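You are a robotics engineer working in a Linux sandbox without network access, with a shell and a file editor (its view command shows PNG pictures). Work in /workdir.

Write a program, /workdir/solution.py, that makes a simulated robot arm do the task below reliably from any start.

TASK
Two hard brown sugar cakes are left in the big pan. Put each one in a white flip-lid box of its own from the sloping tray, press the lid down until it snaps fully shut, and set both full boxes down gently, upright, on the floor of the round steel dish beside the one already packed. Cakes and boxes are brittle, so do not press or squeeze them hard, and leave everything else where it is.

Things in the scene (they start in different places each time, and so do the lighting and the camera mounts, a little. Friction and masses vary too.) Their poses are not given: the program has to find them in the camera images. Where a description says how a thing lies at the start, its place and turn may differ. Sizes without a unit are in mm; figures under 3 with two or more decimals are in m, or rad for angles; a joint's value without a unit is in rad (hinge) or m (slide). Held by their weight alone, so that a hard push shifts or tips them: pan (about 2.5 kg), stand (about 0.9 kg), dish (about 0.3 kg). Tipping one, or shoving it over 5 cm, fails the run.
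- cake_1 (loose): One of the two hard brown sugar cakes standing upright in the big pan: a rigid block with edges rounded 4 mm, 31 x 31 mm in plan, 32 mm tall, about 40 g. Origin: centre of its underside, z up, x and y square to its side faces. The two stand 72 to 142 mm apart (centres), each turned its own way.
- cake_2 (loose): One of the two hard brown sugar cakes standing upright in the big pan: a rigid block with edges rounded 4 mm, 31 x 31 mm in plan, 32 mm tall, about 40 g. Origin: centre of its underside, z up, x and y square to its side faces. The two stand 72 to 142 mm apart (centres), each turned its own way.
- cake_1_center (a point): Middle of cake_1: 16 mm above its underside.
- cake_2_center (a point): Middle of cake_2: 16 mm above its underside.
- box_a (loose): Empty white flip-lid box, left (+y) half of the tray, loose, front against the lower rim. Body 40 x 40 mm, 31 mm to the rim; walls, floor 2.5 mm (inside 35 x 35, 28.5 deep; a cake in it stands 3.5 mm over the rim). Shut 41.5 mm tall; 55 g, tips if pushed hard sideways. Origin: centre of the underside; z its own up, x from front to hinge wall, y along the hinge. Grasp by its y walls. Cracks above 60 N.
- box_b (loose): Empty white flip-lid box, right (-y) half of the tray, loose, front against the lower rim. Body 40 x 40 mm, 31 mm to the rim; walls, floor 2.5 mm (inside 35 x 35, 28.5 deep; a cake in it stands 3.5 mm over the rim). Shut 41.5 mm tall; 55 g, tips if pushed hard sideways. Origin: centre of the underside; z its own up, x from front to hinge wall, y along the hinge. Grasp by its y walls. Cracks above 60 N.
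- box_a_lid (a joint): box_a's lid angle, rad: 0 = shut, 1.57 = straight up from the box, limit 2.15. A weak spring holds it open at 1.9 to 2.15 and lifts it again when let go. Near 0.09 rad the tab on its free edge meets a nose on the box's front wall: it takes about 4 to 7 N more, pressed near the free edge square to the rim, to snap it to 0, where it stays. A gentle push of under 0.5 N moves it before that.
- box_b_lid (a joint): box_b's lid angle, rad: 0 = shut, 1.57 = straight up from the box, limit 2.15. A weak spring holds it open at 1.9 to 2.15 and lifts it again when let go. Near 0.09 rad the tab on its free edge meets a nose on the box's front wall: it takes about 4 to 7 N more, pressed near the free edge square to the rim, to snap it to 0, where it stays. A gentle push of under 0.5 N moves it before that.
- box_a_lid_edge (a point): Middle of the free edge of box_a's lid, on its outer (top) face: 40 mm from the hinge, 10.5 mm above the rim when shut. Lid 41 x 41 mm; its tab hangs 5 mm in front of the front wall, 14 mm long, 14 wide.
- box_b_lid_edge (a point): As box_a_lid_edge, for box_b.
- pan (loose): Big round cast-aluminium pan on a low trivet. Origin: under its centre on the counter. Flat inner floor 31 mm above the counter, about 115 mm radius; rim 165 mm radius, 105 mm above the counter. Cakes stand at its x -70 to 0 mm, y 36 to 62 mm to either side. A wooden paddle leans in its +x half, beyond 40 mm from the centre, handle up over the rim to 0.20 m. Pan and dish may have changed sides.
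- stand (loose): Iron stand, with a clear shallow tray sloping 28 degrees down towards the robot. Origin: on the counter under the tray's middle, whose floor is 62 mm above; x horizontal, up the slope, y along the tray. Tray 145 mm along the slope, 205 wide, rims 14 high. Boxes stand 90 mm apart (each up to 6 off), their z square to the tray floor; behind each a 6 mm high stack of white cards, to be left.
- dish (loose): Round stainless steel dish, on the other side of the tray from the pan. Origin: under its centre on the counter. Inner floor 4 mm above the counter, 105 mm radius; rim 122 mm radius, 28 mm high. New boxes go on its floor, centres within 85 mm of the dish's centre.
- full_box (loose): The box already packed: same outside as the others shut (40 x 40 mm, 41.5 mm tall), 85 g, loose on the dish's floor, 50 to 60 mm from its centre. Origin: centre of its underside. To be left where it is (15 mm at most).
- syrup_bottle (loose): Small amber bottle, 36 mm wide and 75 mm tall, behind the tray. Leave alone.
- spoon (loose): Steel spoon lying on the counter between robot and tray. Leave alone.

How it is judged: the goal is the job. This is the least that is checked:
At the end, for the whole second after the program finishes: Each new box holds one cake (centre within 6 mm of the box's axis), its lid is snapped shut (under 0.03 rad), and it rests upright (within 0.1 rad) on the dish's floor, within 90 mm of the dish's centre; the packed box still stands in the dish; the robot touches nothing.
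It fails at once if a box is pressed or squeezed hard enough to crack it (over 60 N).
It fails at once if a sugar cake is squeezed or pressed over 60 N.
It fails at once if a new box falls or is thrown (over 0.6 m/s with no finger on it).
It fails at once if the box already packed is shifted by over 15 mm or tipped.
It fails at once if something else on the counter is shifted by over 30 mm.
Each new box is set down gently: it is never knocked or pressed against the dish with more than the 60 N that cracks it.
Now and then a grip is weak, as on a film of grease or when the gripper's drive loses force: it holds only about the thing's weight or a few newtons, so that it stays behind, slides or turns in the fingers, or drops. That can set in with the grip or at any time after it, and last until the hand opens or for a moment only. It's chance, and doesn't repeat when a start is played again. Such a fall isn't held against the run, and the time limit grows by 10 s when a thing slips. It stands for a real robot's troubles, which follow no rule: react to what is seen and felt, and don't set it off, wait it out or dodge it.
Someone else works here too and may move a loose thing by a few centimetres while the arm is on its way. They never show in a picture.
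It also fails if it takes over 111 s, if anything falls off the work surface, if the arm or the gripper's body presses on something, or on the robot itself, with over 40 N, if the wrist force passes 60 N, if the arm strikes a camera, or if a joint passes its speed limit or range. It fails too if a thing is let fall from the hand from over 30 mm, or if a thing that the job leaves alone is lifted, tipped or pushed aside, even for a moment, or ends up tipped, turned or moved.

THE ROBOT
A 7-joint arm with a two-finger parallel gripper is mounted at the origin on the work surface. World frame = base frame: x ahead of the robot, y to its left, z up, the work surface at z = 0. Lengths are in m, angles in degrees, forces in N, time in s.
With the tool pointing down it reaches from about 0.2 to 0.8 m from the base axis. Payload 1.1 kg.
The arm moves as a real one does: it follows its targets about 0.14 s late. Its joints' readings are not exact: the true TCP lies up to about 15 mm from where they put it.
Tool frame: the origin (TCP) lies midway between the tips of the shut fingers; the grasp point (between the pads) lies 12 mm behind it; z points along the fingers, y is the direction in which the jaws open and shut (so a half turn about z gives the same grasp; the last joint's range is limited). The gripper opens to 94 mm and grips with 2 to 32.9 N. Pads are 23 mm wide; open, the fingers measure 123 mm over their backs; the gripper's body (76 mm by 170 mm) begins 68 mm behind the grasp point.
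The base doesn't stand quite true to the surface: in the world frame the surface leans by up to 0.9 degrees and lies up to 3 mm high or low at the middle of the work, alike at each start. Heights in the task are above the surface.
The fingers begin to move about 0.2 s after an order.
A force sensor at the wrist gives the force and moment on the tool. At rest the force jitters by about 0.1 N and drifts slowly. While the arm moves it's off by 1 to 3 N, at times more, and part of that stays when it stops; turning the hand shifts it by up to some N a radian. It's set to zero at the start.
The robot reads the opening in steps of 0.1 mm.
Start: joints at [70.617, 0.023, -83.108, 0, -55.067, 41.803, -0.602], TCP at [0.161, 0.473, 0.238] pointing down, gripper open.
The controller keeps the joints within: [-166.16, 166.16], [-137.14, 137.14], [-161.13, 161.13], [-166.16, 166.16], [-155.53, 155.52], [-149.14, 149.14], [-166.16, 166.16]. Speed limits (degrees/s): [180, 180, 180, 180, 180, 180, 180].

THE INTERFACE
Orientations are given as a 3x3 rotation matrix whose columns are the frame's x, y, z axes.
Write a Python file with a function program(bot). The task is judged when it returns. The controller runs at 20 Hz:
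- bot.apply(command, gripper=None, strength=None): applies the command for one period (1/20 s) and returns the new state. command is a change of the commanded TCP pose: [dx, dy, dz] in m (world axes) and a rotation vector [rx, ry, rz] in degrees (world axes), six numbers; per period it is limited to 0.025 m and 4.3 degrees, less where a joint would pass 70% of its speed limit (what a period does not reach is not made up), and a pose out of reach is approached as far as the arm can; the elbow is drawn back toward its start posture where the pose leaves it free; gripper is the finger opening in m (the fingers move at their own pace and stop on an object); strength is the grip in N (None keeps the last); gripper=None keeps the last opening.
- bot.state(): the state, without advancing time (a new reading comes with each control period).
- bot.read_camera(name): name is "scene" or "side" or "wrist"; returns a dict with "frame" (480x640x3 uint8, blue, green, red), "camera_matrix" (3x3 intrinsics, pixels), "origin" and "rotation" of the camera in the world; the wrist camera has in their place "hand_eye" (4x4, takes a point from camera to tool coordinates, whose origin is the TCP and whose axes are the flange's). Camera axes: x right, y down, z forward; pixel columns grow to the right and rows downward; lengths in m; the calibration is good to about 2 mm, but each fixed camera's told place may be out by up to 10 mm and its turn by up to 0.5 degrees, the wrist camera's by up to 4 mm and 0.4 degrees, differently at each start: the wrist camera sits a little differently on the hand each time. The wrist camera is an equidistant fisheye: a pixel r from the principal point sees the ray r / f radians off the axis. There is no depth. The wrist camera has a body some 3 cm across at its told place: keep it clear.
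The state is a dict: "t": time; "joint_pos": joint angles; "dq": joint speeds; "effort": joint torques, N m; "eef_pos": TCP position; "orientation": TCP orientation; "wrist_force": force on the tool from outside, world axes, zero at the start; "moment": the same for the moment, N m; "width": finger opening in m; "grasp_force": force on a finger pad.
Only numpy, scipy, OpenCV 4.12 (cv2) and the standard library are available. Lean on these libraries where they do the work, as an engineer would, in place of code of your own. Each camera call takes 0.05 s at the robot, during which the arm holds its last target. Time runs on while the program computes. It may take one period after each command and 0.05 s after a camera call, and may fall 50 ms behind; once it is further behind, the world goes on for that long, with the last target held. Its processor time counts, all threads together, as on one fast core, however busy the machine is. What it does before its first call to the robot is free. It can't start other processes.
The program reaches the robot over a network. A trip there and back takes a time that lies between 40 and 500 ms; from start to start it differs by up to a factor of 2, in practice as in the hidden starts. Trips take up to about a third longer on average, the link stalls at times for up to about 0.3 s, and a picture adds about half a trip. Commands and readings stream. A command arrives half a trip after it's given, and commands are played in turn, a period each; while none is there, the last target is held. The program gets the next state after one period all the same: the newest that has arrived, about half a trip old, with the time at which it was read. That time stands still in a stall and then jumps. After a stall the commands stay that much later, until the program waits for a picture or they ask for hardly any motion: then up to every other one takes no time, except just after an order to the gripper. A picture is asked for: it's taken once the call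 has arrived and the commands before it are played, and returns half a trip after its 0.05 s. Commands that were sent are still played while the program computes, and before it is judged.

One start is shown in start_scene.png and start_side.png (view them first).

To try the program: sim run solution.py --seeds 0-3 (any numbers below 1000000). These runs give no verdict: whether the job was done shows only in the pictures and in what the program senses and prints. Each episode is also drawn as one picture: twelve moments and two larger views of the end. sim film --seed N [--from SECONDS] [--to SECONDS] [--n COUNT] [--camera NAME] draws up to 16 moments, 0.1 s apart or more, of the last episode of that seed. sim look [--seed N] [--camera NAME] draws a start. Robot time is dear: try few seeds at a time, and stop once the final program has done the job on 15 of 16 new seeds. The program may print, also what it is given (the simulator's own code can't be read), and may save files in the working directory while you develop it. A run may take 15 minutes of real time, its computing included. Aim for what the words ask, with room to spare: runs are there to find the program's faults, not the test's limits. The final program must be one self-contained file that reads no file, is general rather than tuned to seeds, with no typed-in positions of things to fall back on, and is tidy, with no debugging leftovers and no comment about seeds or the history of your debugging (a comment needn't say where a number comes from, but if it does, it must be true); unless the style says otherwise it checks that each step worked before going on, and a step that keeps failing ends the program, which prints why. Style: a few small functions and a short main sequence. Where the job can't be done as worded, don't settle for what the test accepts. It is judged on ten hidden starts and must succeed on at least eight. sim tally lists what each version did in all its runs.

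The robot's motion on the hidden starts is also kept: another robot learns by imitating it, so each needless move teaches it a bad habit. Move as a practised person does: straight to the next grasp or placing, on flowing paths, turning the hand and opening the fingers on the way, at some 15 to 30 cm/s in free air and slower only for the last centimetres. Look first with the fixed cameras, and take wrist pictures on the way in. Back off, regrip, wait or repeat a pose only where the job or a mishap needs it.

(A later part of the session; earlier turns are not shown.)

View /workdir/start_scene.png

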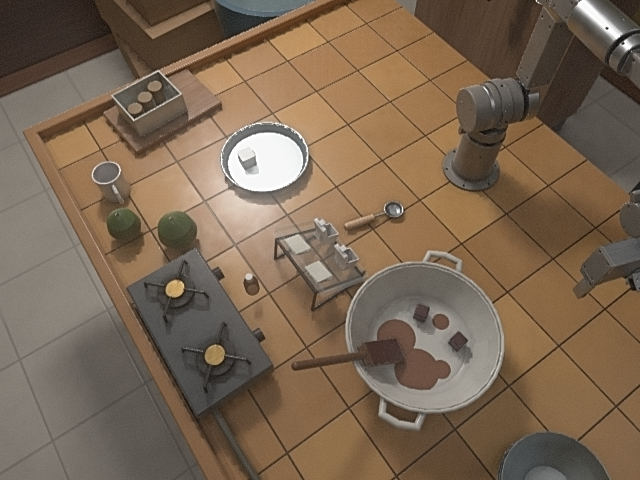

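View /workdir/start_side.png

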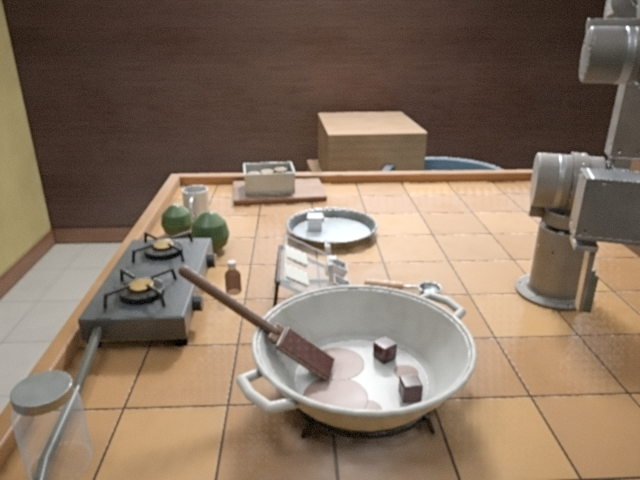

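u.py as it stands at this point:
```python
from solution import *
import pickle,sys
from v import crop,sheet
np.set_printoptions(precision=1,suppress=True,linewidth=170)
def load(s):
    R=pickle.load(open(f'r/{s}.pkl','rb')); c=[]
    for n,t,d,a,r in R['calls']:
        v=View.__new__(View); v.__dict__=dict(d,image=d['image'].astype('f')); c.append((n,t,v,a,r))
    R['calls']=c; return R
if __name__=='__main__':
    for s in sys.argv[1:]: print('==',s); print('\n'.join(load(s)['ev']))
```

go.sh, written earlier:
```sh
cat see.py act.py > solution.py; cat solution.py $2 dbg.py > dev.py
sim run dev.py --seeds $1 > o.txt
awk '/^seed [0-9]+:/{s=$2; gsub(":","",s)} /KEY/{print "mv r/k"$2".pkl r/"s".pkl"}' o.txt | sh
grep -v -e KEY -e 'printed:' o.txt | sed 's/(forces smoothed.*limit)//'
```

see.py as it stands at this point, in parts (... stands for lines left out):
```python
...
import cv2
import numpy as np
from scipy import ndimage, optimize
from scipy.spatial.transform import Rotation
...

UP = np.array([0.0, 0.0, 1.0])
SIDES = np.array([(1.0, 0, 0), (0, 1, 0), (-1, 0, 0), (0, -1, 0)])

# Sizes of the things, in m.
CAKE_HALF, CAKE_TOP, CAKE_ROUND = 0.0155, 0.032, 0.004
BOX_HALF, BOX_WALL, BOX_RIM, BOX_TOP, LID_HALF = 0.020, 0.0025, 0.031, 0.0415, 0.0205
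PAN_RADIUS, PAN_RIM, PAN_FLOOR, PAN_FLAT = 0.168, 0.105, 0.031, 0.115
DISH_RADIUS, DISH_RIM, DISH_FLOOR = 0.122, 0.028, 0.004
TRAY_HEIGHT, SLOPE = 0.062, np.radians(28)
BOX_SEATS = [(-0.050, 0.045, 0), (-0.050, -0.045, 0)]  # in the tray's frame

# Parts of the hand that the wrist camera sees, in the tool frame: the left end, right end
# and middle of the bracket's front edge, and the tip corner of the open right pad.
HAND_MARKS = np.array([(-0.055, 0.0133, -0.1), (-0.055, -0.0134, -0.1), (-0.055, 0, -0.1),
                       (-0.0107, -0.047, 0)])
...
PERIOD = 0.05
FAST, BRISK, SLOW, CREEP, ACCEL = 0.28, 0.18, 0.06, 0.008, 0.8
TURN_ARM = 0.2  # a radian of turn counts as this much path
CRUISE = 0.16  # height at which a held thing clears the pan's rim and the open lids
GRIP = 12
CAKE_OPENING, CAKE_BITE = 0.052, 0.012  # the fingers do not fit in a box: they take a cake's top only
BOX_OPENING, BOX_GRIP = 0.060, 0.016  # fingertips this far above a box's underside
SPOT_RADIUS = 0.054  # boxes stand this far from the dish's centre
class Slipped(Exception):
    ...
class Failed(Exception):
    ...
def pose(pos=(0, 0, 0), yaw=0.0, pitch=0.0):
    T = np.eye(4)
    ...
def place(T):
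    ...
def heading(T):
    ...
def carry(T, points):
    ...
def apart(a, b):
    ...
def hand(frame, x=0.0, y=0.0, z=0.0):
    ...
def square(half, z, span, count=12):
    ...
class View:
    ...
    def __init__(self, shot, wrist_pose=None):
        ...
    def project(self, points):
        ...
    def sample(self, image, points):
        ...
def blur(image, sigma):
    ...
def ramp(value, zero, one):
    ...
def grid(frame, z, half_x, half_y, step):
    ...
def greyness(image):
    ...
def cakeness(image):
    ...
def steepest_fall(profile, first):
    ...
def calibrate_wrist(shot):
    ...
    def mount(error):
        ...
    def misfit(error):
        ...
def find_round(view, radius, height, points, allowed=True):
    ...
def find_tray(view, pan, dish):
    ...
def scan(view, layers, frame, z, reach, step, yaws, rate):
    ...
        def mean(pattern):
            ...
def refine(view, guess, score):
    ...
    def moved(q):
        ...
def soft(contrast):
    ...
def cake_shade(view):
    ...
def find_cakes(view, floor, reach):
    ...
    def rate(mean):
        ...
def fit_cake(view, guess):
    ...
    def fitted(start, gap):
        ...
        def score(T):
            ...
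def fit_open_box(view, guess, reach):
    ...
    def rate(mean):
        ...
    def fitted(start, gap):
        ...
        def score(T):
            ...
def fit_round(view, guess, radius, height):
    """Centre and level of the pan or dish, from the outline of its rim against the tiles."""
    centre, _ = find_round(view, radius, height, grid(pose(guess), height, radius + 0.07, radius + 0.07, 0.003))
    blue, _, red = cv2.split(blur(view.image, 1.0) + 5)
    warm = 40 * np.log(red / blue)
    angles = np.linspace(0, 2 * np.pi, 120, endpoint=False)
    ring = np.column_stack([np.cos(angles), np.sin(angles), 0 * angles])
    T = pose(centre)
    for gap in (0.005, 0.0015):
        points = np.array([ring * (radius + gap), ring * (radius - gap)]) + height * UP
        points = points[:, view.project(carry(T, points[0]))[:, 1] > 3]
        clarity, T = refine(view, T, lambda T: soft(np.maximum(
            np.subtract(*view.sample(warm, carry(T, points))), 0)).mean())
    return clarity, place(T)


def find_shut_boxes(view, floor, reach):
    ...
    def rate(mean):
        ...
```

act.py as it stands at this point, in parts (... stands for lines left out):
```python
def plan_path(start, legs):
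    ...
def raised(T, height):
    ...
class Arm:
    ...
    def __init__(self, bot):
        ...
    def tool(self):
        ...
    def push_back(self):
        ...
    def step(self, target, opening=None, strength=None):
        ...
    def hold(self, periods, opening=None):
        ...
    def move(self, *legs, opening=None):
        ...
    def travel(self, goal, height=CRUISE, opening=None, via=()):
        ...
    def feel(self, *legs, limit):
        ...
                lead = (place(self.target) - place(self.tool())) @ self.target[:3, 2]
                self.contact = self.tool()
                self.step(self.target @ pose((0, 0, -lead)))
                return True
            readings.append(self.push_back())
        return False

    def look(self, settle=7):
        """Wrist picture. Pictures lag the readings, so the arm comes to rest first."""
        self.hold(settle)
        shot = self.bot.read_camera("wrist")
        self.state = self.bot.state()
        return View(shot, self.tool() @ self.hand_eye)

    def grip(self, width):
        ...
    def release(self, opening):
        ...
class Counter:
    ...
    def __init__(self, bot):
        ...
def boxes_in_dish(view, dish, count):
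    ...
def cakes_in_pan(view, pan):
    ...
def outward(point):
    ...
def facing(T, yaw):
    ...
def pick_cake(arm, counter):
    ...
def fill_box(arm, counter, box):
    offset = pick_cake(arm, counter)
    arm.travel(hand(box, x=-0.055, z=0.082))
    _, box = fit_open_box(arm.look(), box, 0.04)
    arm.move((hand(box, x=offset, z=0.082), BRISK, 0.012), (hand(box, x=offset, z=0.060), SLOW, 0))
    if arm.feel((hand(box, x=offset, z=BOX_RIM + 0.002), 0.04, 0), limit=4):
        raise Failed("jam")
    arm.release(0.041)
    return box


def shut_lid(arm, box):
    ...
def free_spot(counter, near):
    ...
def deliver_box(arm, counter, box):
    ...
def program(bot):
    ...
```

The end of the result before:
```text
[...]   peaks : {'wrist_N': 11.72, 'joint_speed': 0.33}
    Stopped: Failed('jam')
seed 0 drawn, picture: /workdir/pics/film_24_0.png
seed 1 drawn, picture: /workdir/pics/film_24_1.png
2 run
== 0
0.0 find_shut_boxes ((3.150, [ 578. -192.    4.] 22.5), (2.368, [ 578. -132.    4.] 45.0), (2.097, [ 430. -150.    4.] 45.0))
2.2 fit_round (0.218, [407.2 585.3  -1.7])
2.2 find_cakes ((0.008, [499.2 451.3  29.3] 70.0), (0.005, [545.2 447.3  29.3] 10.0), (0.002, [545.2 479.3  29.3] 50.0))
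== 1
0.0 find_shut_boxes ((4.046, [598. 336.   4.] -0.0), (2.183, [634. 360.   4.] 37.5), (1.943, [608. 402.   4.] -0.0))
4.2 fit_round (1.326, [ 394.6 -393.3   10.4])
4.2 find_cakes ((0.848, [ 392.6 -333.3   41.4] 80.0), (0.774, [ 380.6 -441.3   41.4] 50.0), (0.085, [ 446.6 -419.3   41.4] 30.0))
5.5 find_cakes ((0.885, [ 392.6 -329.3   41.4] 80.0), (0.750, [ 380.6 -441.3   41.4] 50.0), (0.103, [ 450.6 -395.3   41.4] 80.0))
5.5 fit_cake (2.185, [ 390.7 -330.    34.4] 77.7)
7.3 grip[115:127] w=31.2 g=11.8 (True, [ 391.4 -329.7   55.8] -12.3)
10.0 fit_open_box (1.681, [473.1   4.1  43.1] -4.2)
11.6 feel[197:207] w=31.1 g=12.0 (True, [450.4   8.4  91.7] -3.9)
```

```bash
cd /workdir; cat > w.py <<'E'
from u import *
o=[]
for s in (0,1):
  R=load(s)
  for n,t,v,a,r in R['calls']:
    if n=='fit_round':
        im=v.image.astype('u1'); an=np.linspace(0,6.28,90)
        for p in v.project(r[1]+np.c_[np.cos(an)*a[1],np.sin(an)*a[1],an*0+a[2]]): cv2.circle(im,tuple(p.astype(int)),1,(0,255,0),-1)
        o.append(im)
    if n=='fit_open_box': o.append(cv2.resize(crop(v,r[1],[.02,.0175],.031,80,4),(640,640))[80:560]);B=r[1]
sheet(o,2)
for T,s in R['log'][172:]: print(round(s['t'],2),carry(np.linalg.inv(B),[place(T),s['eef_pos']]).ravel()*1e3,s['wrist_force']@B[:3,:3])
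E
python3 w.py
```

View /workdir/t.png

```text
9.63 [-52.3 -10.5  76.5 -31.3  -9.  112.5] [-1.6 -0.1  0.1]
9.68 [-52.8 -10.5  75.6 -34.7  -8.4 105.5] [-0.2 -0.5 -0.3]
9.73 [-52.8 -10.5  75.6 -38.2  -8.2  98.7] [-0.4 -0.1 -0.4]
9.78 [-52.8 -10.5  75.6 -41.5  -8.5  92.4] [-0.3 -0.6  0.5]
9.83 [-52.8 -10.5  75.6 -44.7  -8.9  87. ] [-0.4 -0.3 -0.5]
9.88 [-52.8 -10.5  75.6 -47.6  -9.3  82.9] [-1.  -0.3 -0.6]
9.94 [-52.8 -10.5  75.6 -49.8  -9.5  80. ] [-1.3 -0.  -0.8]
9.98 [-52.8 -10.5  75.6 -50.4  -9.7  78.9] [-1.1  0.2 -0.7]
10.03 [-52.8 -10.5  75.6 -50.7  -9.8  78.2] [-0.9 -0.1 -0.5]
10.32 [-51.8 -10.3  75.7 -51.7 -10.1  76.7] [-0.6 -0.2 -0.3]
10.38 [-49.   -9.8  76.1 -51.8 -10.1  76.6] [-0.7  0.  -0.3]
10.43 [-44.2  -8.8  76.6 -51.9 -10.2  76.5] [-0.8 -0.  -0.2]
10.47 [-37.5  -7.5  77.4 -52.  -10.2  76.4] [-0.7 -0.  -0.2]
10.53 [-29.1  -5.9  78.4 -52.3 -10.2  76.1] [-1.  -0.4  0. ]
10.57 [-20.5  -4.2  79.5 -52.8 -10.   75. ] [-1.2  0.  -0.5]
10.62 [-12.6  -2.6  80.4 -52.2  -9.6  74. ] [-1.4 -0.3 -1.6]
10.68 [ -6.7  -1.5  80.7 -48.8  -8.8  74.2] [-2.5 -0.7 -0.2]
10.72 [ -2.7  -0.7  79.3 -42.2  -7.7  75.1] [-2.1 -0.2 -0.4]
10.78 [ -0.4  -0.2  76.6 -34.3  -6.3  76.2] [-2.   1.1  0.1]
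10.82 [  0.6  -0.   72.8 -26.1  -4.8  77.2] [-1.5  1.3  0.8]
10.88 [  0.7   0.   69.7 -18.6  -3.3  77.9] [-0.9  0.   0.7]
10.93 [  0.7   0.   66.7 -12.3  -1.9  77.8] [0.1 0.2 0.2]
10.97 [ 0.7  0.  63.7 -7.5 -0.8 76.7] [ 0.2 -0.   0.5]
11.03 [ 0.7  0.  61.  -4.6 -0.1 74.5] [-0.9 -0.3  0.5]
11.07 [ 0.7  0.  60.  -3.4  0.2 71.7] [-1.   0.1  0.9]
11.12 [ 0.7  0.  59.1 -3.3  0.3 68.8] [-1.   0.2 -0.4]
11.18 [ 0.7  0.  57.1 -3.2  0.5 66.1] [-1.3 -0.3  0.1]
11.22 [ 0.7  0.  55.2 -2.4  0.8 63.7] [-0.9  0.6 -0.2]
11.28 [ 0.7  0.  53.3 -1.8  1.1 61.7] [-0.8  0.5 -0.4]
11.32 [ 0.7  0.  51.3 -1.4  1.3 60.3] [-1.1  0.5 -0.2]
11.38 [ 0.7  0.  49.4 -0.8  1.5 59. ] [-0.6  0.2 -0. ]
11.43 [ 0.7  0.  47.5 -0.2  1.8 57.6] [-1.   0.  -0.6]
11.47 [ 0.7 -0.  45.5  0.3  2.  56.1] [-1.  -0.2 -0.6]
11.53 [ 0.7  0.  43.6  0.9  2.2 54.7] [-2.4 -0.5 10.2]
11.57 [ 0.7  0.  54.7  2.6  2.6 53.6] [-1.4  0.2 11.3]
```

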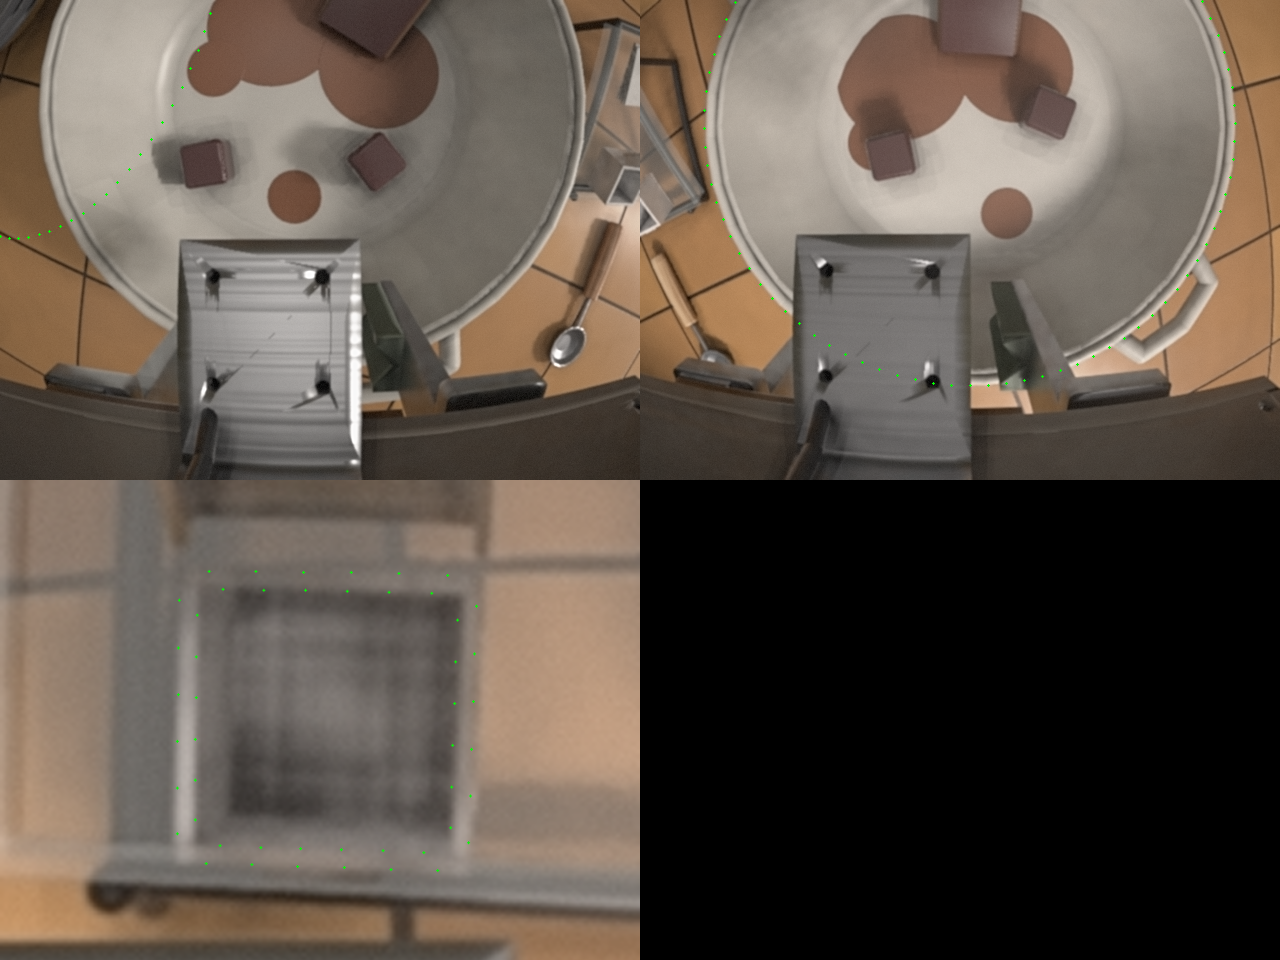

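```bash
cd /workdir; python3 - <<'E'
s=open('see.py').read()
s=s.replace('''    centre, _ = find_round(view, radius, height, grid(pose(guess), height, radius + 0.07, radius + 0.07, 0.003))
''','''    plane = grid(pose(guess), height, radius + 0.08, radius + 0.08, 0.003)
    centre, _ = find_round(view, radius, height, plane, apart(plane, guess) < 0.06)
''').replace("= 0.168, 0.105","= 0.173, 0.105")
open('see.py','w').write(s)
s=open('act.py').read()
s=s.replace('''    def look(self''','''    def line_up(self):
        """Let the joints' friction lag die out across the tool's axis."""
        for _ in range(30):
            error = place(np.linalg.inv(self.target) @ self.tool())
            if apart(error, 0) < 0.0011 and abs(error[2]) < 0.002:
                break
            self.hold(1)

    def look(self''')
s=s.replace("hand(box, x=-0.055, z=0.082)","hand(box, x=-0.060, y=0.009, z=0.086)")
s=s.replace("z=0.060), SLOW, 0))\n","z=0.057), SLOW, 0))\n    arm.line_up()\n")
open('act.py','w').write(s)
E
cat > touch.py <<'E'
_mv=Arm.move
def mv(s,*legs,**k):
    if len(legs)==2 and legs[1][1]==SLOW and legs[0][2]==0.02:
        C=legs[1][0]@np.linalg.inv(hand(np.eye(4),z=CAKE_TOP-CAKE_BITE))
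        _mv(s,legs[0],(hand(C,z=.042),SLOW,0),opening=0.005); s.hold(5)
        s.feel((hand(C,z=.015),CREEP,0),limit=2); print('TOUCH',s.contact[2,3]*1e3-32,C[2,3]*1e3)
        z=s.contact[2,3]-.032
        _mv(s,(hand(C,z=.045),SLOW,0)); s.release(CAKE_OPENING); C[2,3]=z; REC.setdefault('z',[]).append(z)
        return _mv(s,(hand(C,z=CAKE_TOP-CAKE_BITE),SLOW,0))
    _mv(s,*legs,**k)
Arm.move=mv
E
sh go.sh 0-3 touch.py; python3 u.py 0 1 2 3 | cut -c1-150
```

```text
seed 0: ran (54.41 s, 0.07 s of it while the program computed)
  peaks : {'wrist_N': 22.73, 'joint_speed': 0.43}
    TOUCH 43.50612991628229 39.9392706795704
    TOUCH 41.562226720701204 38.81063755718059
seed 1: ran (53.97 s, 0.1 s of it while the program computed)
  peaks : {'wrist_N': 20.21, 'joint_speed': 0.33}
    TOUCH 34.69377542162461 31.54312724962697
    TOUCH 34.178200001041006 30.330461841512285
seed 2: ran (39.57 s, 0.14 s of it while the program computed)
  peaks : {'wrist_N': 32.19, 'joint_speed': 0.45}
    TOUCH 41.537853457246655 38.364793957430365
    TOUCH 40.07600267692547 36.05558126701165
    Stopped: Failed('jam')
seed 3: ran (52.31 s, 0.12 s of it while the program computed)
  peaks : {'wrist_N': 28.24, 'joint_speed': 0.47}
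    TOUCH 41.20746845367049 42.44889515886407
    TOUCH 42.82783625382844 36.701812415224104
seed 0 drawn, picture: /workdir/pics/film_28_0.png
seed 1 drawn, picture: /workdir/pics/film_28_1.png
seed 2 drawn, picture: /workdir/pics/film_28_2.png
seed 3 drawn, picture: /workdir/pics/film_28_3.png
4 run
== 0
0.0 find_shut_boxes ((3.150, [ 578. -192.    4.] 22.5), (2.368, [ 578. -132.    4.] 45.0), (2.097, [ 430. -150.    4.] 45.0))
2.2 fit_round (1.230, [414.4 350.6  12.7])
2.2 find_cakes ((1.024, [342.4 402.6  43.7] 30.0), (0.975, [382.4 292.6  43.7] 60.0), (0.027, [438.4 286.6  43.7] 60.0))
3.6 find_cakes ((1.136, [336.4 410.6  43.7] 30.0), (0.936, [372.4 300.6  43.7] 60.0), (0.168, [450.4 342.6  43.7] 30.0))
3.6 fit_cake (2.581, [337.  410.1  39.9] 25.1)
6.2 feel[72:99] w=5.0 g=1.7 (True, [337.2 410.7  75.5] 25.1)
8.2 grip[126:139] w=31.0 g=12.0 (True, [337.3 410.8  65. ] 25.1)
11.3 fit_open_box (2.891, [506.4  -7.8  44.1] 22.0)
13.6 feel[225:239] w=31.0 g=12.0 (False, [488.  -16.3  84.3] 22.0)
17.4 feel[291:315] w=20.1 g=8.5 (True, [483.8 -18.7  79. ] 21.7)
19.2 grip[337:350] w=40.9 g=12.0 (True, [499.3 -10.2  58.9] 22.0)
21.5 fit_round (1.502, [ 535.1 -217.9   12. ])
21.5 find_shut_boxes ((4.672, [ 591.1 -205.9   16. ] 22.5), (2.324, [ 543.1 -201.9   16. ] 37.5), (2.210, [ 475.1 -271.9   16. ] 52.5))
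25.1 feel[411:462] w=40.9 g=12.0 (True, [ 524.3 -270.5   24.3] -13.5)
29.3 find_cakes ((1.124, [364.4 306.6  43.7] 50.0), (0.023, [412.4 294.6  43.7] 60.0), (0.018, [334.4 350.6  43.7] 80.0))
29.3 fit_cake (2.393, [363.6 307.6  37.6] 53.2)
30.5 find_cakes ((1.074, [362.4 306.6  43.7] 50.0), (0.029, [412.4 294.6  43.7] 60.0), (0.023, [326.4 350.6  43.7] 30.0))
30.5 fit_cake (2.464, [363.8 307.2  38.8] 53.9)
33.4 feel[581:613] w=5.0 g=2.1 (True, [364.1 307.7  73.5] 53.9)
35.5 grip[641:655] w=31.3 g=11.7 (True, [364.2 307.8  63. ] 53.9)
38.0 fit_open_box (2.981, [473.1  79.9  46. ] 22.2)
40.5 feel[733:747] w=31.3 g=11.7 (False, [455.9  72.   88.1] 22.2)
44.3 feel[799:823] w=20.1 g=7.9 (True, [450.7  69.6  80.6] 22.0)
46.1 grip[845:859] w=40.9 g=12.0 (True, [466.8  77.3  61.8] 22.2)
48.4 fit_round (1.397, [ 536.1 -214.9   11.8])
51.7 feel[921:965] w=40.9 g=12.0 (True, [ 494.6 -180.6   25.9] -10.1)
== 1
0.0 find_shut_boxes ((4.046, [598. 336.   4.] -0.0), (2.183, [634. 360.   4.] 37.5), (1.943, [608. 402.   4.] -0.0))
4.2 fit_round (1.307, [ 395.1 -393.8    4.6])
4.2 find_cakes ((0.828, [ 393.1 -331.8   35.6] 80.0), (0.813, [ 381.1 -443.8   35.6] 50.0), (0.079, [ 323.1 -389.8   35.6] 60.0))
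5.5 find_cakes ((0.878, [ 391.1 -329.8   35.6] 80.0), (0.752, [ 379.1 -443.8   35.6] 60.0), (0.111, [ 453.1 -395.8   35.6] 80.0))
5.5 fit_cake (2.389, [ 390.6 -330.    31.5] 79.1)
8.0 feel[114:141] w=5.0 g=2.3 (True, [ 391.1 -329.5   66.7] -10.9)
9.9 grip[167:179] w=31.0 g=12.0 (True, [ 391.2 -329.6   56.2] -10.9)
12.6 fit_open_box (1.998, [472.4   3.8  44. ] -5.6)
15.2 feel[266:280] w=31.0 g=12.0 (False, [455.3   6.2  84.2] -5.6)
18.8 feel[331:351] w=20.1 g=7.9 (True, [449.3   7.4  80.8] -5.6)
20.4 grip[372:384] w=40.9 g=12.0 (True, [465.5   5.5  59.6] -5.7)
23.1 fit_round (1.274, [543.8 329.1  16.5])
23.1 find_shut_boxes ((3.707, [597.8 335.1  20.5] -0.0), (2.392, [433.8 331.1  20.5] 52.5), (2.147, [519.8 383.1  20.5] 52.5))
26.0 feel[451:490] w=40.9 g=12.0 (True, [512.6 373.4  31.2] 18.1)
30.8 find_cakes ((0.951, [ 379.1 -441.8   35.6] 50.0), (0.105, [ 441.1 -415.8   35.6] 30.0), (0.061, [ 533.1 -469.8   35.6] 70.0))
30.8 fit_cake (2.383, [ 378.8 -441.8   30.3] 48.9)
33.3 feel[605:632] w=5.0 g=1.9 (True, [ 379.3 -441.9   66.2] -41.1)
35.2 grip[658:670] w=31.0 g=11.9 (True, [ 379.2 -441.7   55.8] -41.1)
38.1 fit_open_box (1.970, [464.8 -90.6  42.6] -5.5)
40.3 feel[752:767] w=31.0 g=11.9 (False, [447.  -89.2  83.7] -5.5)
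43.8 feel[818:837] w=20.1 g=8.6 (True, [441.2 -88.9  79.7] -5.6)
45.5 grip[858:870] w=40.9 g=12.0 (True, [457.4 -90.2  57.7] -5.4)
48.1 fit_round (1.407, [543.6 325.7  18. ])
51.5 feel[937:985] w=40.9 g=12.0 (True, [517.2 279.2  29.1] 14.1)
== 2
0.0 find_shut_boxes ((2.788, [ 488. -454.    4.] 37.5), (2.550, [ 500. -392.    4.] 67.5), (2.439, [ 512. -340.    4.] 22.5))
2.3 fit_round (1.213, [439.6 256.5  11.3])
2.3 find_cakes ((1.068, [425.6 306.5  42.3] 10.0), (0.895, [405.6 208.5  42.3] 60.0), (0.062, [485.6 228.5  42.3] 20.0))
3.6 find_cakes ((1.111, [425.6 306.5  42.3] 10.0), (0.825, [405.6 208.5  42.3] 60.0), (0.064, [487.6 226.5  42.3] 20.0))
3.6 fit_cake (2.489, [424.8 306.7  38.4] 20.4)
6.2 feel[78:105] w=5.0 g=2.0 (True, [425.2 306.9  73.5] 20.4)
8.1 grip[131:143] w=31.0 g=12.0 (True, [425.3 307.2  63.1] 20.4)
11.1 fit_open_box (3.054, [ 418.9 -115.5   44.4] -5.9)
13.3 feel[226:240] w=31.0 g=12.0 (False, [ 402.1 -114.3   85.7] -5.9)
17.0 feel[291:314] w=20.1 g=11.3 (True, [ 394.4 -113.8   79.1] -6.1)
18.8 grip[336:349] w=40.9 g=12.0 (True, [ 411.6 -115.    59.7] -5.9)
21.4 fit_round (1.513, [ 436.9 -452.8    9.6])
21.4 find_shut_boxes ((5.188, [ 482.9 -484.8   13.6] 52.5), (2.855, [ 438.9 -356.8   13.6] 45.0), (2.307, [ 404.9 -378.8   13.6] 45.0))
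24.4 feel[416:456] w=40.9 g=12.0 (True, [ 389.1 -477.3   23.8] -24.5)
28.9 find_cakes ((0.985, [403.6 210.5  42.3] 70.0), (0.121, [487.6 224.5  42.3] 30.0), (0.028, [455.6 186.5  42.3] -0.0))
28.9 fit_cake (2.178, [403.7 209.9  36.1] 65.9)
31.6 feel[564:595] w=5.0 g=2.0 (True, [404.  210.4  72.1] -24.1)
33.6 grip[623:636] w=31.0 g=12.0 (True, [404.1 210.4  61.5] -24.1)
36.0 fit_open_box (3.079, [428.4 -23.5  45.2] -6.0)
38.0 feel[705:718] w=31.0 g=12.0 (True, [407.6 -20.7  94.2] -6.0)
== 3
0.0 find_shut_boxes ((2.836, [ 568. -256.    4.] 15.0), (2.251, [ 580. -216.    4.] 67.5), (2.239, [ 588. -294.    4.] 45.0))
2.2 fit_round (1.342, [405.5 337.6  12.3])
2.2 find_cakes ((0.935, [393.5 293.6  43.3] -0.0), (0.850, [397.5 389.6  43.3] 40.0), (0.096, [455.5 327.6  43.3] 30.0))
3.6 find_cakes ((0.983, [393.5 293.6  43.3] -0.0), (0.891, [397.5 387.6  43.3] 60.0), (0.100, [451.5 327.6  43.3] 30.0))
3.6 fit_cake (1.815, [392.9 295.9  42.4] -3.6)
6.8 feel[73:112] w=5.0 g=2.0 (True, [393.3 296.3  73.1] -3.6)
9.0 grip[143:156] w=31.0 g=12.0 (True, [393.3 296.2  62.5] -3.6)
11.8 fit_open_box (2.930, [483.2 -58.7  44.2] 4.2)
14.0 feel[235:249] w=31.0 g=12.0 (False, [464.5 -60.7  84.4] 4.1)
17.7 feel[301:323] w=20.1 g=10.2 (True, [458.9 -61.3  79.4] 4.0)
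19.4 grip[344:357] w=40.9 g=12.0 (True, [475.4 -58.9  58.8] 4.2)
21.8 fit_round (1.468, [ 513.6 -277.2   10.7])
21.8 find_shut_boxes ((4.565, [ 565.6 -271.2   14.7] 15.0), (2.546, [ 523.6 -279.2   14.7] -0.0), (2.266, [ 511.6 -317.2   14.7] 30.0))
24.9 feel[417:461] w=40.9 g=12.0 (True, [ 489.4 -325.1   23.5] -16.3)
29.5 find_cakes ((0.934, [397.5 387.6  43.3] 40.0), (0.143, [459.5 325.6  43.3] 30.0), (0.027, [419.5 291.6  43.3] 10.0))
29.5 fit_cake (2.182, [396.4 386.7  36.7] 36.7)
31.9 feel[571:594] w=5.0 g=2.6 (True, [397.7 387.8  74.8] 36.7)
33.8 grip[619:632] w=31.0 g=11.9 (True, [396.8 387.5  64.6] 36.7)
36.6 fit_open_box (2.884, [477.7  33.8  45.4] 3.9)
38.9 feel[713:727] w=31.0 g=11.9 (False, [459.6  33.   86.5] 3.9)
42.6 feel[779:801] w=20.1 g=10.1 (True, [453.5  33.1  80.9] 3.9)
44.3 grip[822:835] w=40.9 g=12.0 (True, [470.3  33.6  60.4] 3.8)
46.6 fit_round (1.255, [ 514.2 -274.4   10.9])
49.7 feel[896:938] w=40.9 g=12.0 (True, [ 480.6 -232.1   24.6] -12.9)
```

View /workdir/pics/film_28_0.png

```bash
cd /workdir; cat > tr.py <<'E'
from u import *
s,a,b=map(int,sys.argv[1:4]);R=load(s)
t=R['log'][a][1]['t']
B=[r[1] for n,tt,v,_,r in R['calls'] if n=='fit_open_box' and tt<t+.5][-1] if len(sys.argv)<5 else np.eye(4)
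for i,(T,s) in enumerate(R['log'][a:b]): print(a+i,round(s['t'],2),carry(np.linalg.inv(B),[place(T),s['eef_pos']]).ravel()*1e3,s['wrist_force']@B[:3,:3],s['moment']@B[:3,:3]*1e3,round(s['width']*1e3,1),round(s['grasp_force'],1))
E
python3 tr.py 2 695 718; echo; python3 tr.py 0 270 326; echo; python3 tr.py 0 452 474 w
cat > w.py <<'E'
from u import *
o=[]
for s in sys.argv[1:]:
  for n,t,v,a,r in load(s)['calls']:
    if n=='fit_open_box': o.append(crop(v,r[1],[.02,.0175],.031))
    elif n=='fit_cake': o.append(crop(v,r[1],[.0155],.028))
    else: continue
    cv2.putText(o[-1],f'{s} {t:.0f}s {r[0]:.1f}',(2,14),0,.5,(0,255,255))
sheet(o,6)
E
python3 w.py 0 1 2 3; sim film --seed 0 --from 12.5 --to 20 --n 16 --camera side
```

View /workdir/t.png

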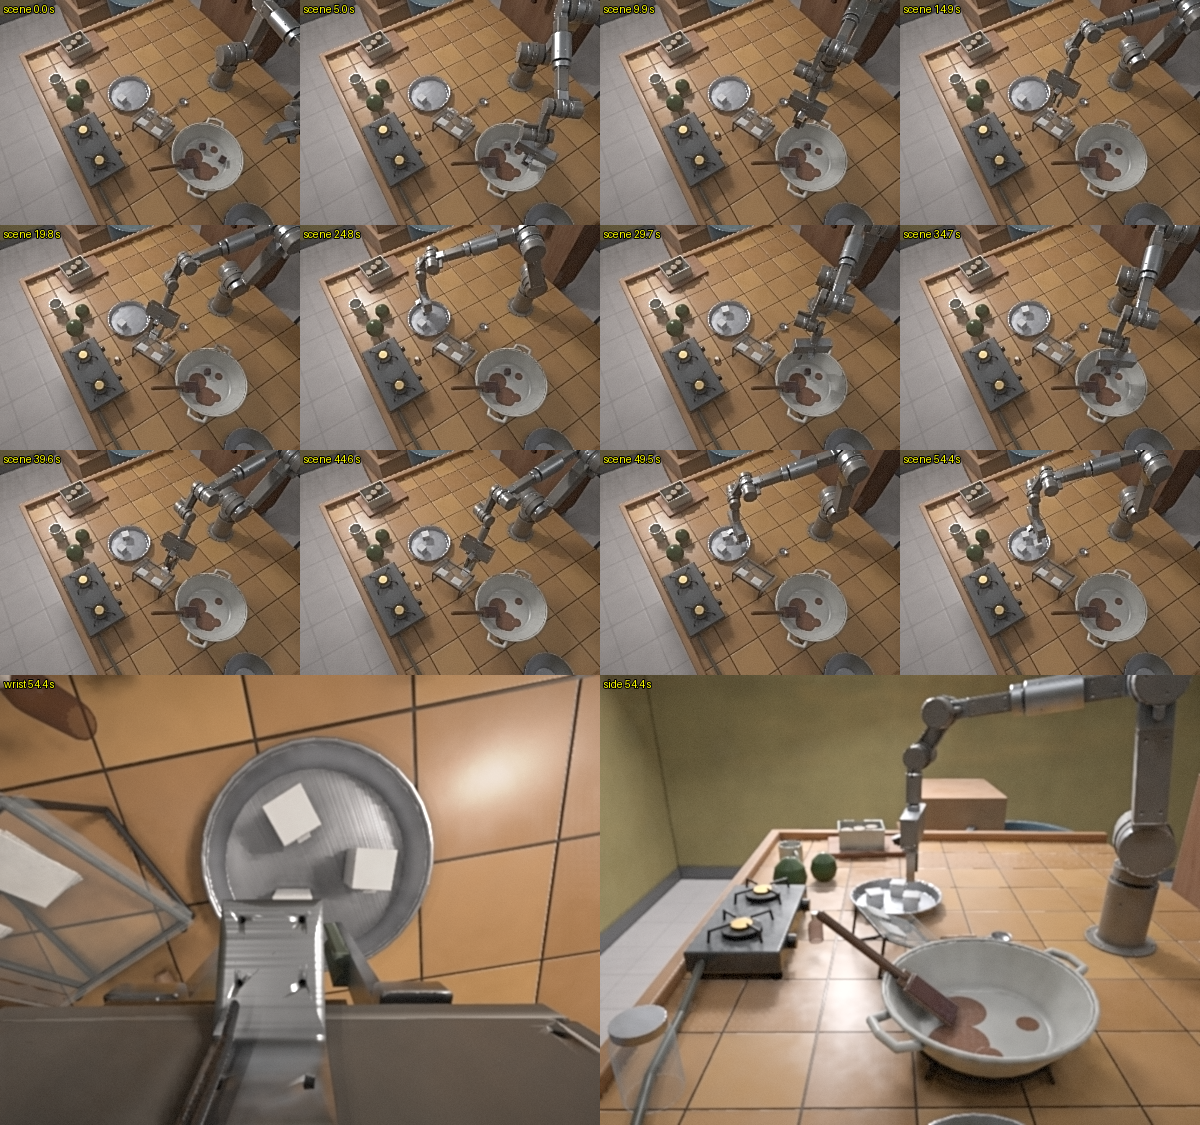

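```text
695 36.95 [  0.2   0.   66.6 -15.9   3.2  78.2] [-1.   0.5 -0.2] [ -5.9 256.8  -3.1] 31.0 12.0
696 36.99 [  0.2   0.   63.6 -11.7   2.2  77.1] [0.1 0.7 0. ] [ -3.6 252.3   6.9] 31.0 12.0
697 37.05 [ 0.2  0.  60.7 -7.8  1.2 74.2] [ 0.8  0.7 -0.5] [  1.4 240.3   5.8] 31.0 12.0
698 37.1 [ 0.2  0.  58.  -6.6  0.7 71.2] [ 0.9 -0.5 -0.5] [ -1.1 284.3   7.7] 31.0 12.0
699 37.14 [ 0.2  0.  57.  -6.2  0.4 68.7] [ 0.3 -0.1 -1. ] [ -1.9 294.1   7.9] 31.0 12.0
700 37.2 [ 0.2  0.  57.  -4.9  0.3 65.7] [-1.1 -0.8 -0.6] [ -1.5 302.7  -5.4] 31.0 12.0
701 37.25 [ 0.2  0.  57.  -3.   0.3 63.5] [-0.6 -0.2 -0.5] [  5.  294.3   6.7] 31.0 12.0
702 37.29 [ 0.2  0.  57.  -1.7  0.4 61.7] [ 0.3 -0.4 -0.4] [  5.3 285.6   7.5] 31.0 12.0
703 37.35 [ 0.2  0.  57.  -0.5  0.5 59.8] [-0.2  0.8 -0. ] [ 12.1 293.6   2.6] 31.0 12.0
704 37.4 [ 0.2  0.  57.  -0.   0.5 58.7] [-0.6  0.2 -0.3] [  6.8 294.7   4.6] 31.0 12.0
705 37.45 [ 0.2  0.  56.1  0.3  0.5 58.3] [-0.7 -0.2 -0.2] [  2.  301.6   3.2] 31.0 12.0
706 37.5 [ 0.2  0.  54.3  0.7  0.5 58.2] [-0.4 -0.1 -0.3] [  7.1 302.7   5.3] 31.0 12.0
707 37.55 [ 0.2  0.  52.4  1.   0.5 58.1] [-0.5 -0.1 -0.1] [  0.8 302.3   4. ] 31.0 12.0
708 37.59 [ 0.2  0.  50.6  1.2  0.5 58.2] [-0.4 -0.3 -0.1] [ -3.4 309.6   4. ] 31.0 12.0
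709 37.59 [ 0.2  0.  48.7  1.2  0.5 58.2] [-0.4 -0.3 -0.1] [ -3.4 309.6   4. ] 31.0 12.0
710 37.59 [ 0.2  0.  48.7  1.2  0.5 58.2] [-0.4 -0.3 -0.1] [ -3.4 309.6   4. ] 31.0 12.0
711 37.59 [ 0.2  0.  48.7  1.2  0.5 58.2] [-0.4 -0.3 -0.1] [ -3.4 309.6   4. ] 31.0 12.0
712 37.8 [ 0.2  0.  48.7  2.8  0.5 55.3] [-0.   0.1 -0.2] [  6.6 295.7   6.2] 31.0 12.0
713 37.85 [ 0.2  0.  46.9  2.7  0.5 54.7] [-0.1 -0.1 -0.2] [ -0.4 308.1  11.5] 31.0 12.0
714 37.89 [ 0.2  0.  45.   2.7  0.5 54.5] [-0.4 -0.4 -0. ] [  5.  306.1  14.9] 31.0 12.0
715 37.94 [ 0.2  0.  43.1  2.9  0.5 54.3] [-0.5 -0.3  0.5] [ -0.6 321.   -0.3] 31.0 12.0
716 37.99 [ 0.2  0.  41.3  3.4  0.5 53.9] [-0.8 -0.5  6.8] [-27.3 308.7   6.6] 31.0 12.0
717 38.04 [ 0.2  0.  53.9  4.5  0.6 53.2] [-0.1 -0.6 10.1] [-12.2 147.5   3.4] 31.0 12.0

270 15.22 [70.7  0.  57.  62.  -2.  88.7] [ 1.2 -0.1  0.3] [-10.8 226.3  15.4] 19.9 0.0
271 15.27 [67.   0.  55.3 66.4 -2.  86.7] [ 0.9 -0.5  0.3] [-27.1 218.8   6. ] 19.9 0.0
272 15.3 [61.9  0.  55.1 69.  -1.9 84.4] [ 0.4 -0.4  0.5] [-21.4 218.    9.3] 19.9 0.0
273 15.37 [57.   0.  55.6 71.7 -1.3 77.9] [ 0.7 -1.1  0.4] [-14.7 243.2   9.5] 19.9 0.0
274 15.42 [52.1  0.  56.  72.6 -1.1 71.8] [ 0.8 -1.   1. ] [-16.8 251.6   3.5] 19.9 0.0
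275 15.47 [47.3  0.  56.5 72.8 -1.2 66.7] [ 0.3 -0.2 -0.4] [ -6.2 262.4  13.1] 19.9 0.0
276 15.5 [42.4  0.  57.  73.2 -1.7 64.4] [ 1.3 -0.7  0.5] [-10.4 223.   -0.7] 19.9 0.0
277 15.57 [37.5  0.  57.4 71.6 -2.5 61. ] [ 1.6 -1.2  1. ] [-29.8 177.5   4.9] 19.9 0.0
278 15.62 [32.6  0.  57.9 65.7 -0.4 57.2] [ 2.  -0.8 -0.5] [-19.8 231.8  17. ] 19.9 0.0
279 15.68 [27.7  0.  58.3 62.4  0.6 55.6] [ 9.  -1.3  7.2] [  -41.4 -1163.7   -17.8] 19.9 4.0
280 15.72 [22.9  0.  58.8 61.2  0.5 56.3] [ 6.7 -1.2  4.9] [ -80.  -555.    -1.4] 20.1 1.9
281 15.77 [18.2  0.  58.8 55.6  0.9 56.6] [ 2.4 -1.1  1. ] [-37.9  97.4  -3.3] 19.9 0.3
282 15.82 [13.9  0.  58.5 47.   1.7 56.3] [ 1.1 -0.3  0.1] [-13.9 227.8   3.5] 19.9 0.1
283 15.88 [10.1  0.  57.6 40.6  1.9 56.4] [ 1.  -0.5  0.2] [ 24.7 179.2  -0.5] 19.9 0.3
284 15.92 [ 6.7  0.  56.4 36.3  1.8 56.8] [ 1.3 -0.3 -0.3] [ 34.  187.5   6.3] 19.9 0.3
285 15.97 [ 3.8  0.  54.8 30.4  1.5 57.7] [ 0.8 -0.  -0.2] [  5.1 203.2   7.7] 20.1 0.1
286 16.02 [ 1.4  0.  53.  26.3  1.1 58.2] [ 0.2 -0.7  0.5] [-15.2 214.5  -1.2] 19.9 0.1
287 16.06 [-0.9  0.  51.1 22.4  0.8 58.6] [ 1.2 -1.1  0.3] [-12.3 220.9   4.8] 19.9 0.1
288 16.12 [-3.2  0.  49.3 17.3  0.4 58.7] [ 1.3 -0.7  0.4] [-15.8 223.5   3. ] 19.9 0.1
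289 16.17 [-5.3  0.  47.6 13.3  0.2 58.3] [ 0.3 -0.8  0.5] [-17.1 224.4   8.6] 19.9 0.1
290 16.23 [-6.   0.  47.   9.1  0.  57.2] [ 0.6 -0.8  0. ] [-20.2 227.2   4.1] 19.9 0.1
291 16.27 [-6.   0.  46.8  6.4 -0.  56.1] [ 0.6 -1.1  0.3] [-26.8 224.8   4. ] 19.9 0.1
292 16.32 [-6.   0.  46.4  2.9  0.3 54.1] [ 1.  -0.8  0.2] [-28.4 237.5   1.8] 19.9 0.1
293 16.38 [-6.   0.  46.  -0.   0.7 52.3] [-0.1 -1.1  0.6] [-30.  228.3  13. ] 19.9 0.1
294 16.4 [-6.   0.  45.6 -1.4  1.  51.4] [-0.1 -0.7  1.1] [-24.9 237.1   9.7] 19.9 0.1
295 16.4 [-6.   0.  45.3 -1.4  1.  51.4] [-0.1 -0.7  1.1] [-24.9 237.1   9.7] 19.9 0.1
296 16.52 [-6.   0.  45.3 -5.9  1.7 48.3] [0.5 0.2 0.3] [ -9.4 256.1  16.2] 19.9 0.1
297 16.57 [-6.   0.  44.9 -6.   1.3 47.8] [ 0.2 -0.3  0.3] [  7.  273.8  14. ] 19.9 0.1
298 16.62 [-6.   0.  44.5 -5.7  1.  47.7] [ 0.3 -0.2  0.1] [ 10.8 274.6  11. ] 19.9 0.1
299 16.65 [-6.   0.  44.1 -5.5  0.8 47.7] [ 0.4 -0.3  0.4] [  6.1 278.5  12.4] 19.9 0.1
300 16.72 [-6.   0.  43.7 -4.9  0.2 47.7] [0.5 0.1 0.3] [ -2.9 268.4  12.3] 19.9 0.1
301 16.77 [-6.   0.  43.3 -4.6 -0.1 47.7] [ 0.2 -0.3  0.4] [ -0.1 274.9  10.9] 19.9 0.1
302 16.82 [-6.   0.  42.9 -4.1 -0.5 47.7] [ 0.7 -0.2  0.3] [ -4.6 267.3   5.7] 19.9 0.1
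303 16.88 [-6.   0.  42.5 -3.8 -0.8 47.8] [ 0.6 -0.4  0.6] [  2.2 266.1   9.7] 19.9 0.1
304 16.92 [-6.   0.  42.1 -3.7 -1.  47.5] [ 0.3 -0.3  0.3] [ 12.8 273.7  13.3] 19.9 0.1
305 16.95 [-6.   0.  41.7 -3.8 -1.1 47.2] [ 0.4 -0.6  0.4] [  8.4 261.5   4.5] 19.9 0.1
306 17.01 [-6.   0.  41.3 -4.1 -1.2 46.4] [ 0.5 -0.7  0.5] [ 12.8 244.4   8.6] 20.1 0.1
307 17.06 [-6.   0.  40.9 -4.4 -1.3 45.8] [ 0.9 -0.3  2.4] [111.9 204.3  -1.6] 20.1 1.0
308 17.12 [-6.   0.  40.6 -4.7 -1.3 45.1] [1.1 0.5 4. ] [187.4 220.2  -8.2] 20.1 1.7
309 17.18 [-6.   0.  40.2 -4.9 -1.3 44.5] [1.  0.7 2.4] [212.2 191.7 -12.3] 20.1 1.0
310 17.23 [-6.   0.  39.8 -5.3 -1.6 43.8] [ 0.5 -0.7  0. ] [-26.2 252.5  14.1] 20.1 0.0
311 17.27 [-6.   0.  39.4 -5.8 -1.7 43.1] [ 0.7 -0.6  0.7] [  1.2 187.7   2.9] 20.1 0.4
312 17.31 [-6.   0.  39.  -5.8 -1.7 42.9] [1.4 1.  8.2] [456.6  35.  -23.8] 20.1 4.0
313 17.37 [-6.   0.  38.6 -5.8 -1.6 42.7] [ 0.4  0.6 15. ] [494.6 231.6   6.5] 20.1 7.4
314 17.42 [-6.   0.  42.7 -5.8 -1.7 42.6] [ 1.   1.1 17. ] [633.   98.8   7.3] 20.1 8.5
315 17.47 [-5.5  0.  43.1 -5.7 -1.7 42.5] [ 1.2  0.8 18.5] [623.7 111.1  33.1] 20.1 9.2
316 17.52 [-4.   0.  44.3 -5.4 -1.9 42.3] [ 1.3  1.8 21.2] [803.6  50.8  50.9] 20.1 10.6
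317 17.57 [-2.   0.  45.9 -5.  -2.  42.1] [ 1.4  1.6 21.7] [717.4  10.6  54.6] 20.1 11.0
318 17.61 [-0.5  0.  47.1 -4.7 -2.1 41.8] [ 1.9  1.3 23.3] [729.7 -24.7  48.8] 20.1 11.7
319 17.67 [ 0.   0.  47.5 -4.6 -2.1 41.7] [ 2.   0.7 22.3] [676.7 -89.9  50.1] 20.1 11.1
320 17.72 [ 0.   0.  47.5 -4.6 -2.1 41.8] [ 1.9  1.  22.2] [673.7 -77.5  38.5] 20.1 11.0
321 17.77 [ 0.   0.  47.5 -4.6 -2.1 41.7] [ 1.9  0.8 22.3] [673.9 -86.6  41.5] 20.1 11.0
322 17.82 [ 0.   0.  47.5 -4.6 -2.1 41.9] [ 1.1 -0.4 16.8] [388.   74.3  53.5] 20.1 8.3
323 17.87 [ 0.   0.  47.5 -4.2 -2.2 42.1] [ 0.4 -3.   6.4] [-445.   312.7   24.5] 23.3 3.1
324 17.93 [ 0.   0.  47.5 -4.5 -0.8 42.2] [ 0.7 -0.   0.1] [-33.9 256.4   8.3] 32.6 0.0
325 17.98 [ 0.   0.  47.5 -5.2  0.8 42.3] [0.3 0.3 0.4] [ -2.4 271.4  14.2] 42.1 0.0

452 24.67 [ 523.9 -270.7   23.4  524.1 -270.4   27. ] [ 0.4 -0.5 -0.7] [-20.7 -15.4  -0.6] 40.9 12.0
453 24.73 [ 523.9 -270.7   23.   524.1 -270.4   26.8] [ 0.2 -0.6 -0.7] [-31.3  -9.3   6.1] 40.9 12.0
454 24.77 [ 523.9 -270.7   22.6  524.1 -270.5   26.6] [ 0.3 -0.8 -0.8] [-21.2 -12.   19.7] 40.9 12.0
455 24.81 [ 523.9 -270.7   22.2  524.1 -270.4   26.3] [ 0.2 -0.5 -0.7] [-25.9 -13.8   7.4] 40.9 12.0
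456 24.87 [ 523.9 -270.7   21.8  524.  -270.4   25.8] [ 0.5 -0.6 -0.8] [-15.8 -26.7   3.4] 40.9 12.0
457 24.93 [ 523.9 -270.7   21.4  523.9 -270.3   25.3] [ 0.4 -0.6 -0.8] [-30.8  -5.4  12.5] 40.9 12.0
458 24.96 [ 523.9 -270.7   21.   523.9 -270.3   25.1] [ 0.2 -0.4 -0.8] [-16.5   4.5   5.1] 40.9 12.0
459 25.01 [ 523.9 -270.7   20.6  524.  -270.4   24.6] [ 0.4 -1.  -0.6] [-25.  -21.1   5.4] 40.9 12.0
460 25.07 [ 523.9 -270.7   20.2  524.3 -270.5   24.3] [ 0.4 -0.2  2.2] [33.9 43.8  8.2] 40.9 12.0
461 25.12 [ 523.9 -270.7   24.3  524.3 -270.5   24.3] [ 0.2 -0.3  3.8] [ 6.9 60.7  8.2] 40.9 12.0
462 25.17 [ 523.9 -270.7   24.3  524.4 -270.6   24.3] [-0.2 -0.3  4.9] [ 28.7 135.    3.9] 40.9 12.0
463 25.22 [ 523.9 -270.7   24.3  524.5 -270.7   24.2] [-0.4 -0.3  7.3] [ 44.7 203.5  12.2] 40.9 12.0
464 25.27 [ 523.9 -270.7   24.3  524.5 -270.7   24.2] [-0.9 -0.1  9. ] [ 74.3 267.3   6.3] 40.9 12.0
465 25.32 [ 523.9 -270.7   24.3  524.7 -270.8   24.2] [-1.1 -0.1  9.9] [ 94.2 299.3   6.1] 40.9 12.0
466 25.37 [ 523.9 -270.7   24.3  525.1 -270.9   24.2] [-1.4  0.2 11.8] [122.1 350.5   1.8] 40.9 12.0
467 25.42 [ 523.9 -270.7   24.3  525.1 -270.9   24.2] [-1.2  0.3 12. ] [128.8 341.8  13. ] 40.9 12.0
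468 25.48 [ 523.9 -270.7   24.3  525.1 -271.    24.2] [-1.2  0.3 11.9] [125.2 349.3   9.9] 40.9 12.0
469 25.51 [ 523.9 -270.7   24.3  525.1 -270.9   24.2] [-1.2  0.2 12. ] [132.2 342.7  15.3] 40.9 12.0
470 25.57 [ 523.9 -270.7   24.3  525.1 -270.9   24.2] [-1.2  0.2 11.8] [130.8 345.6  16.3] 40.9 12.0
471 25.62 [ 523.9 -270.7   24.3  524.9 -270.8   23.8] [ 0.9 -1.  -0.9] [-17.7 -22.3  12.6] 42.3 0.0
472 25.68 [ 523.9 -270.7   24.3  524.9 -270.8   23.8] [ 0.3 -0.5  0.3] [-18.7 -14.4   3.1] 49.6 0.0
473 25.73 [ 523.9 -270.7   25.4  525.  -270.9   23.9] [ 0.9 -1.   1. ] [-46.4 -65.9   6.1] 52.4 0.0
picture: /workdir/pics/part_0_0.png
```

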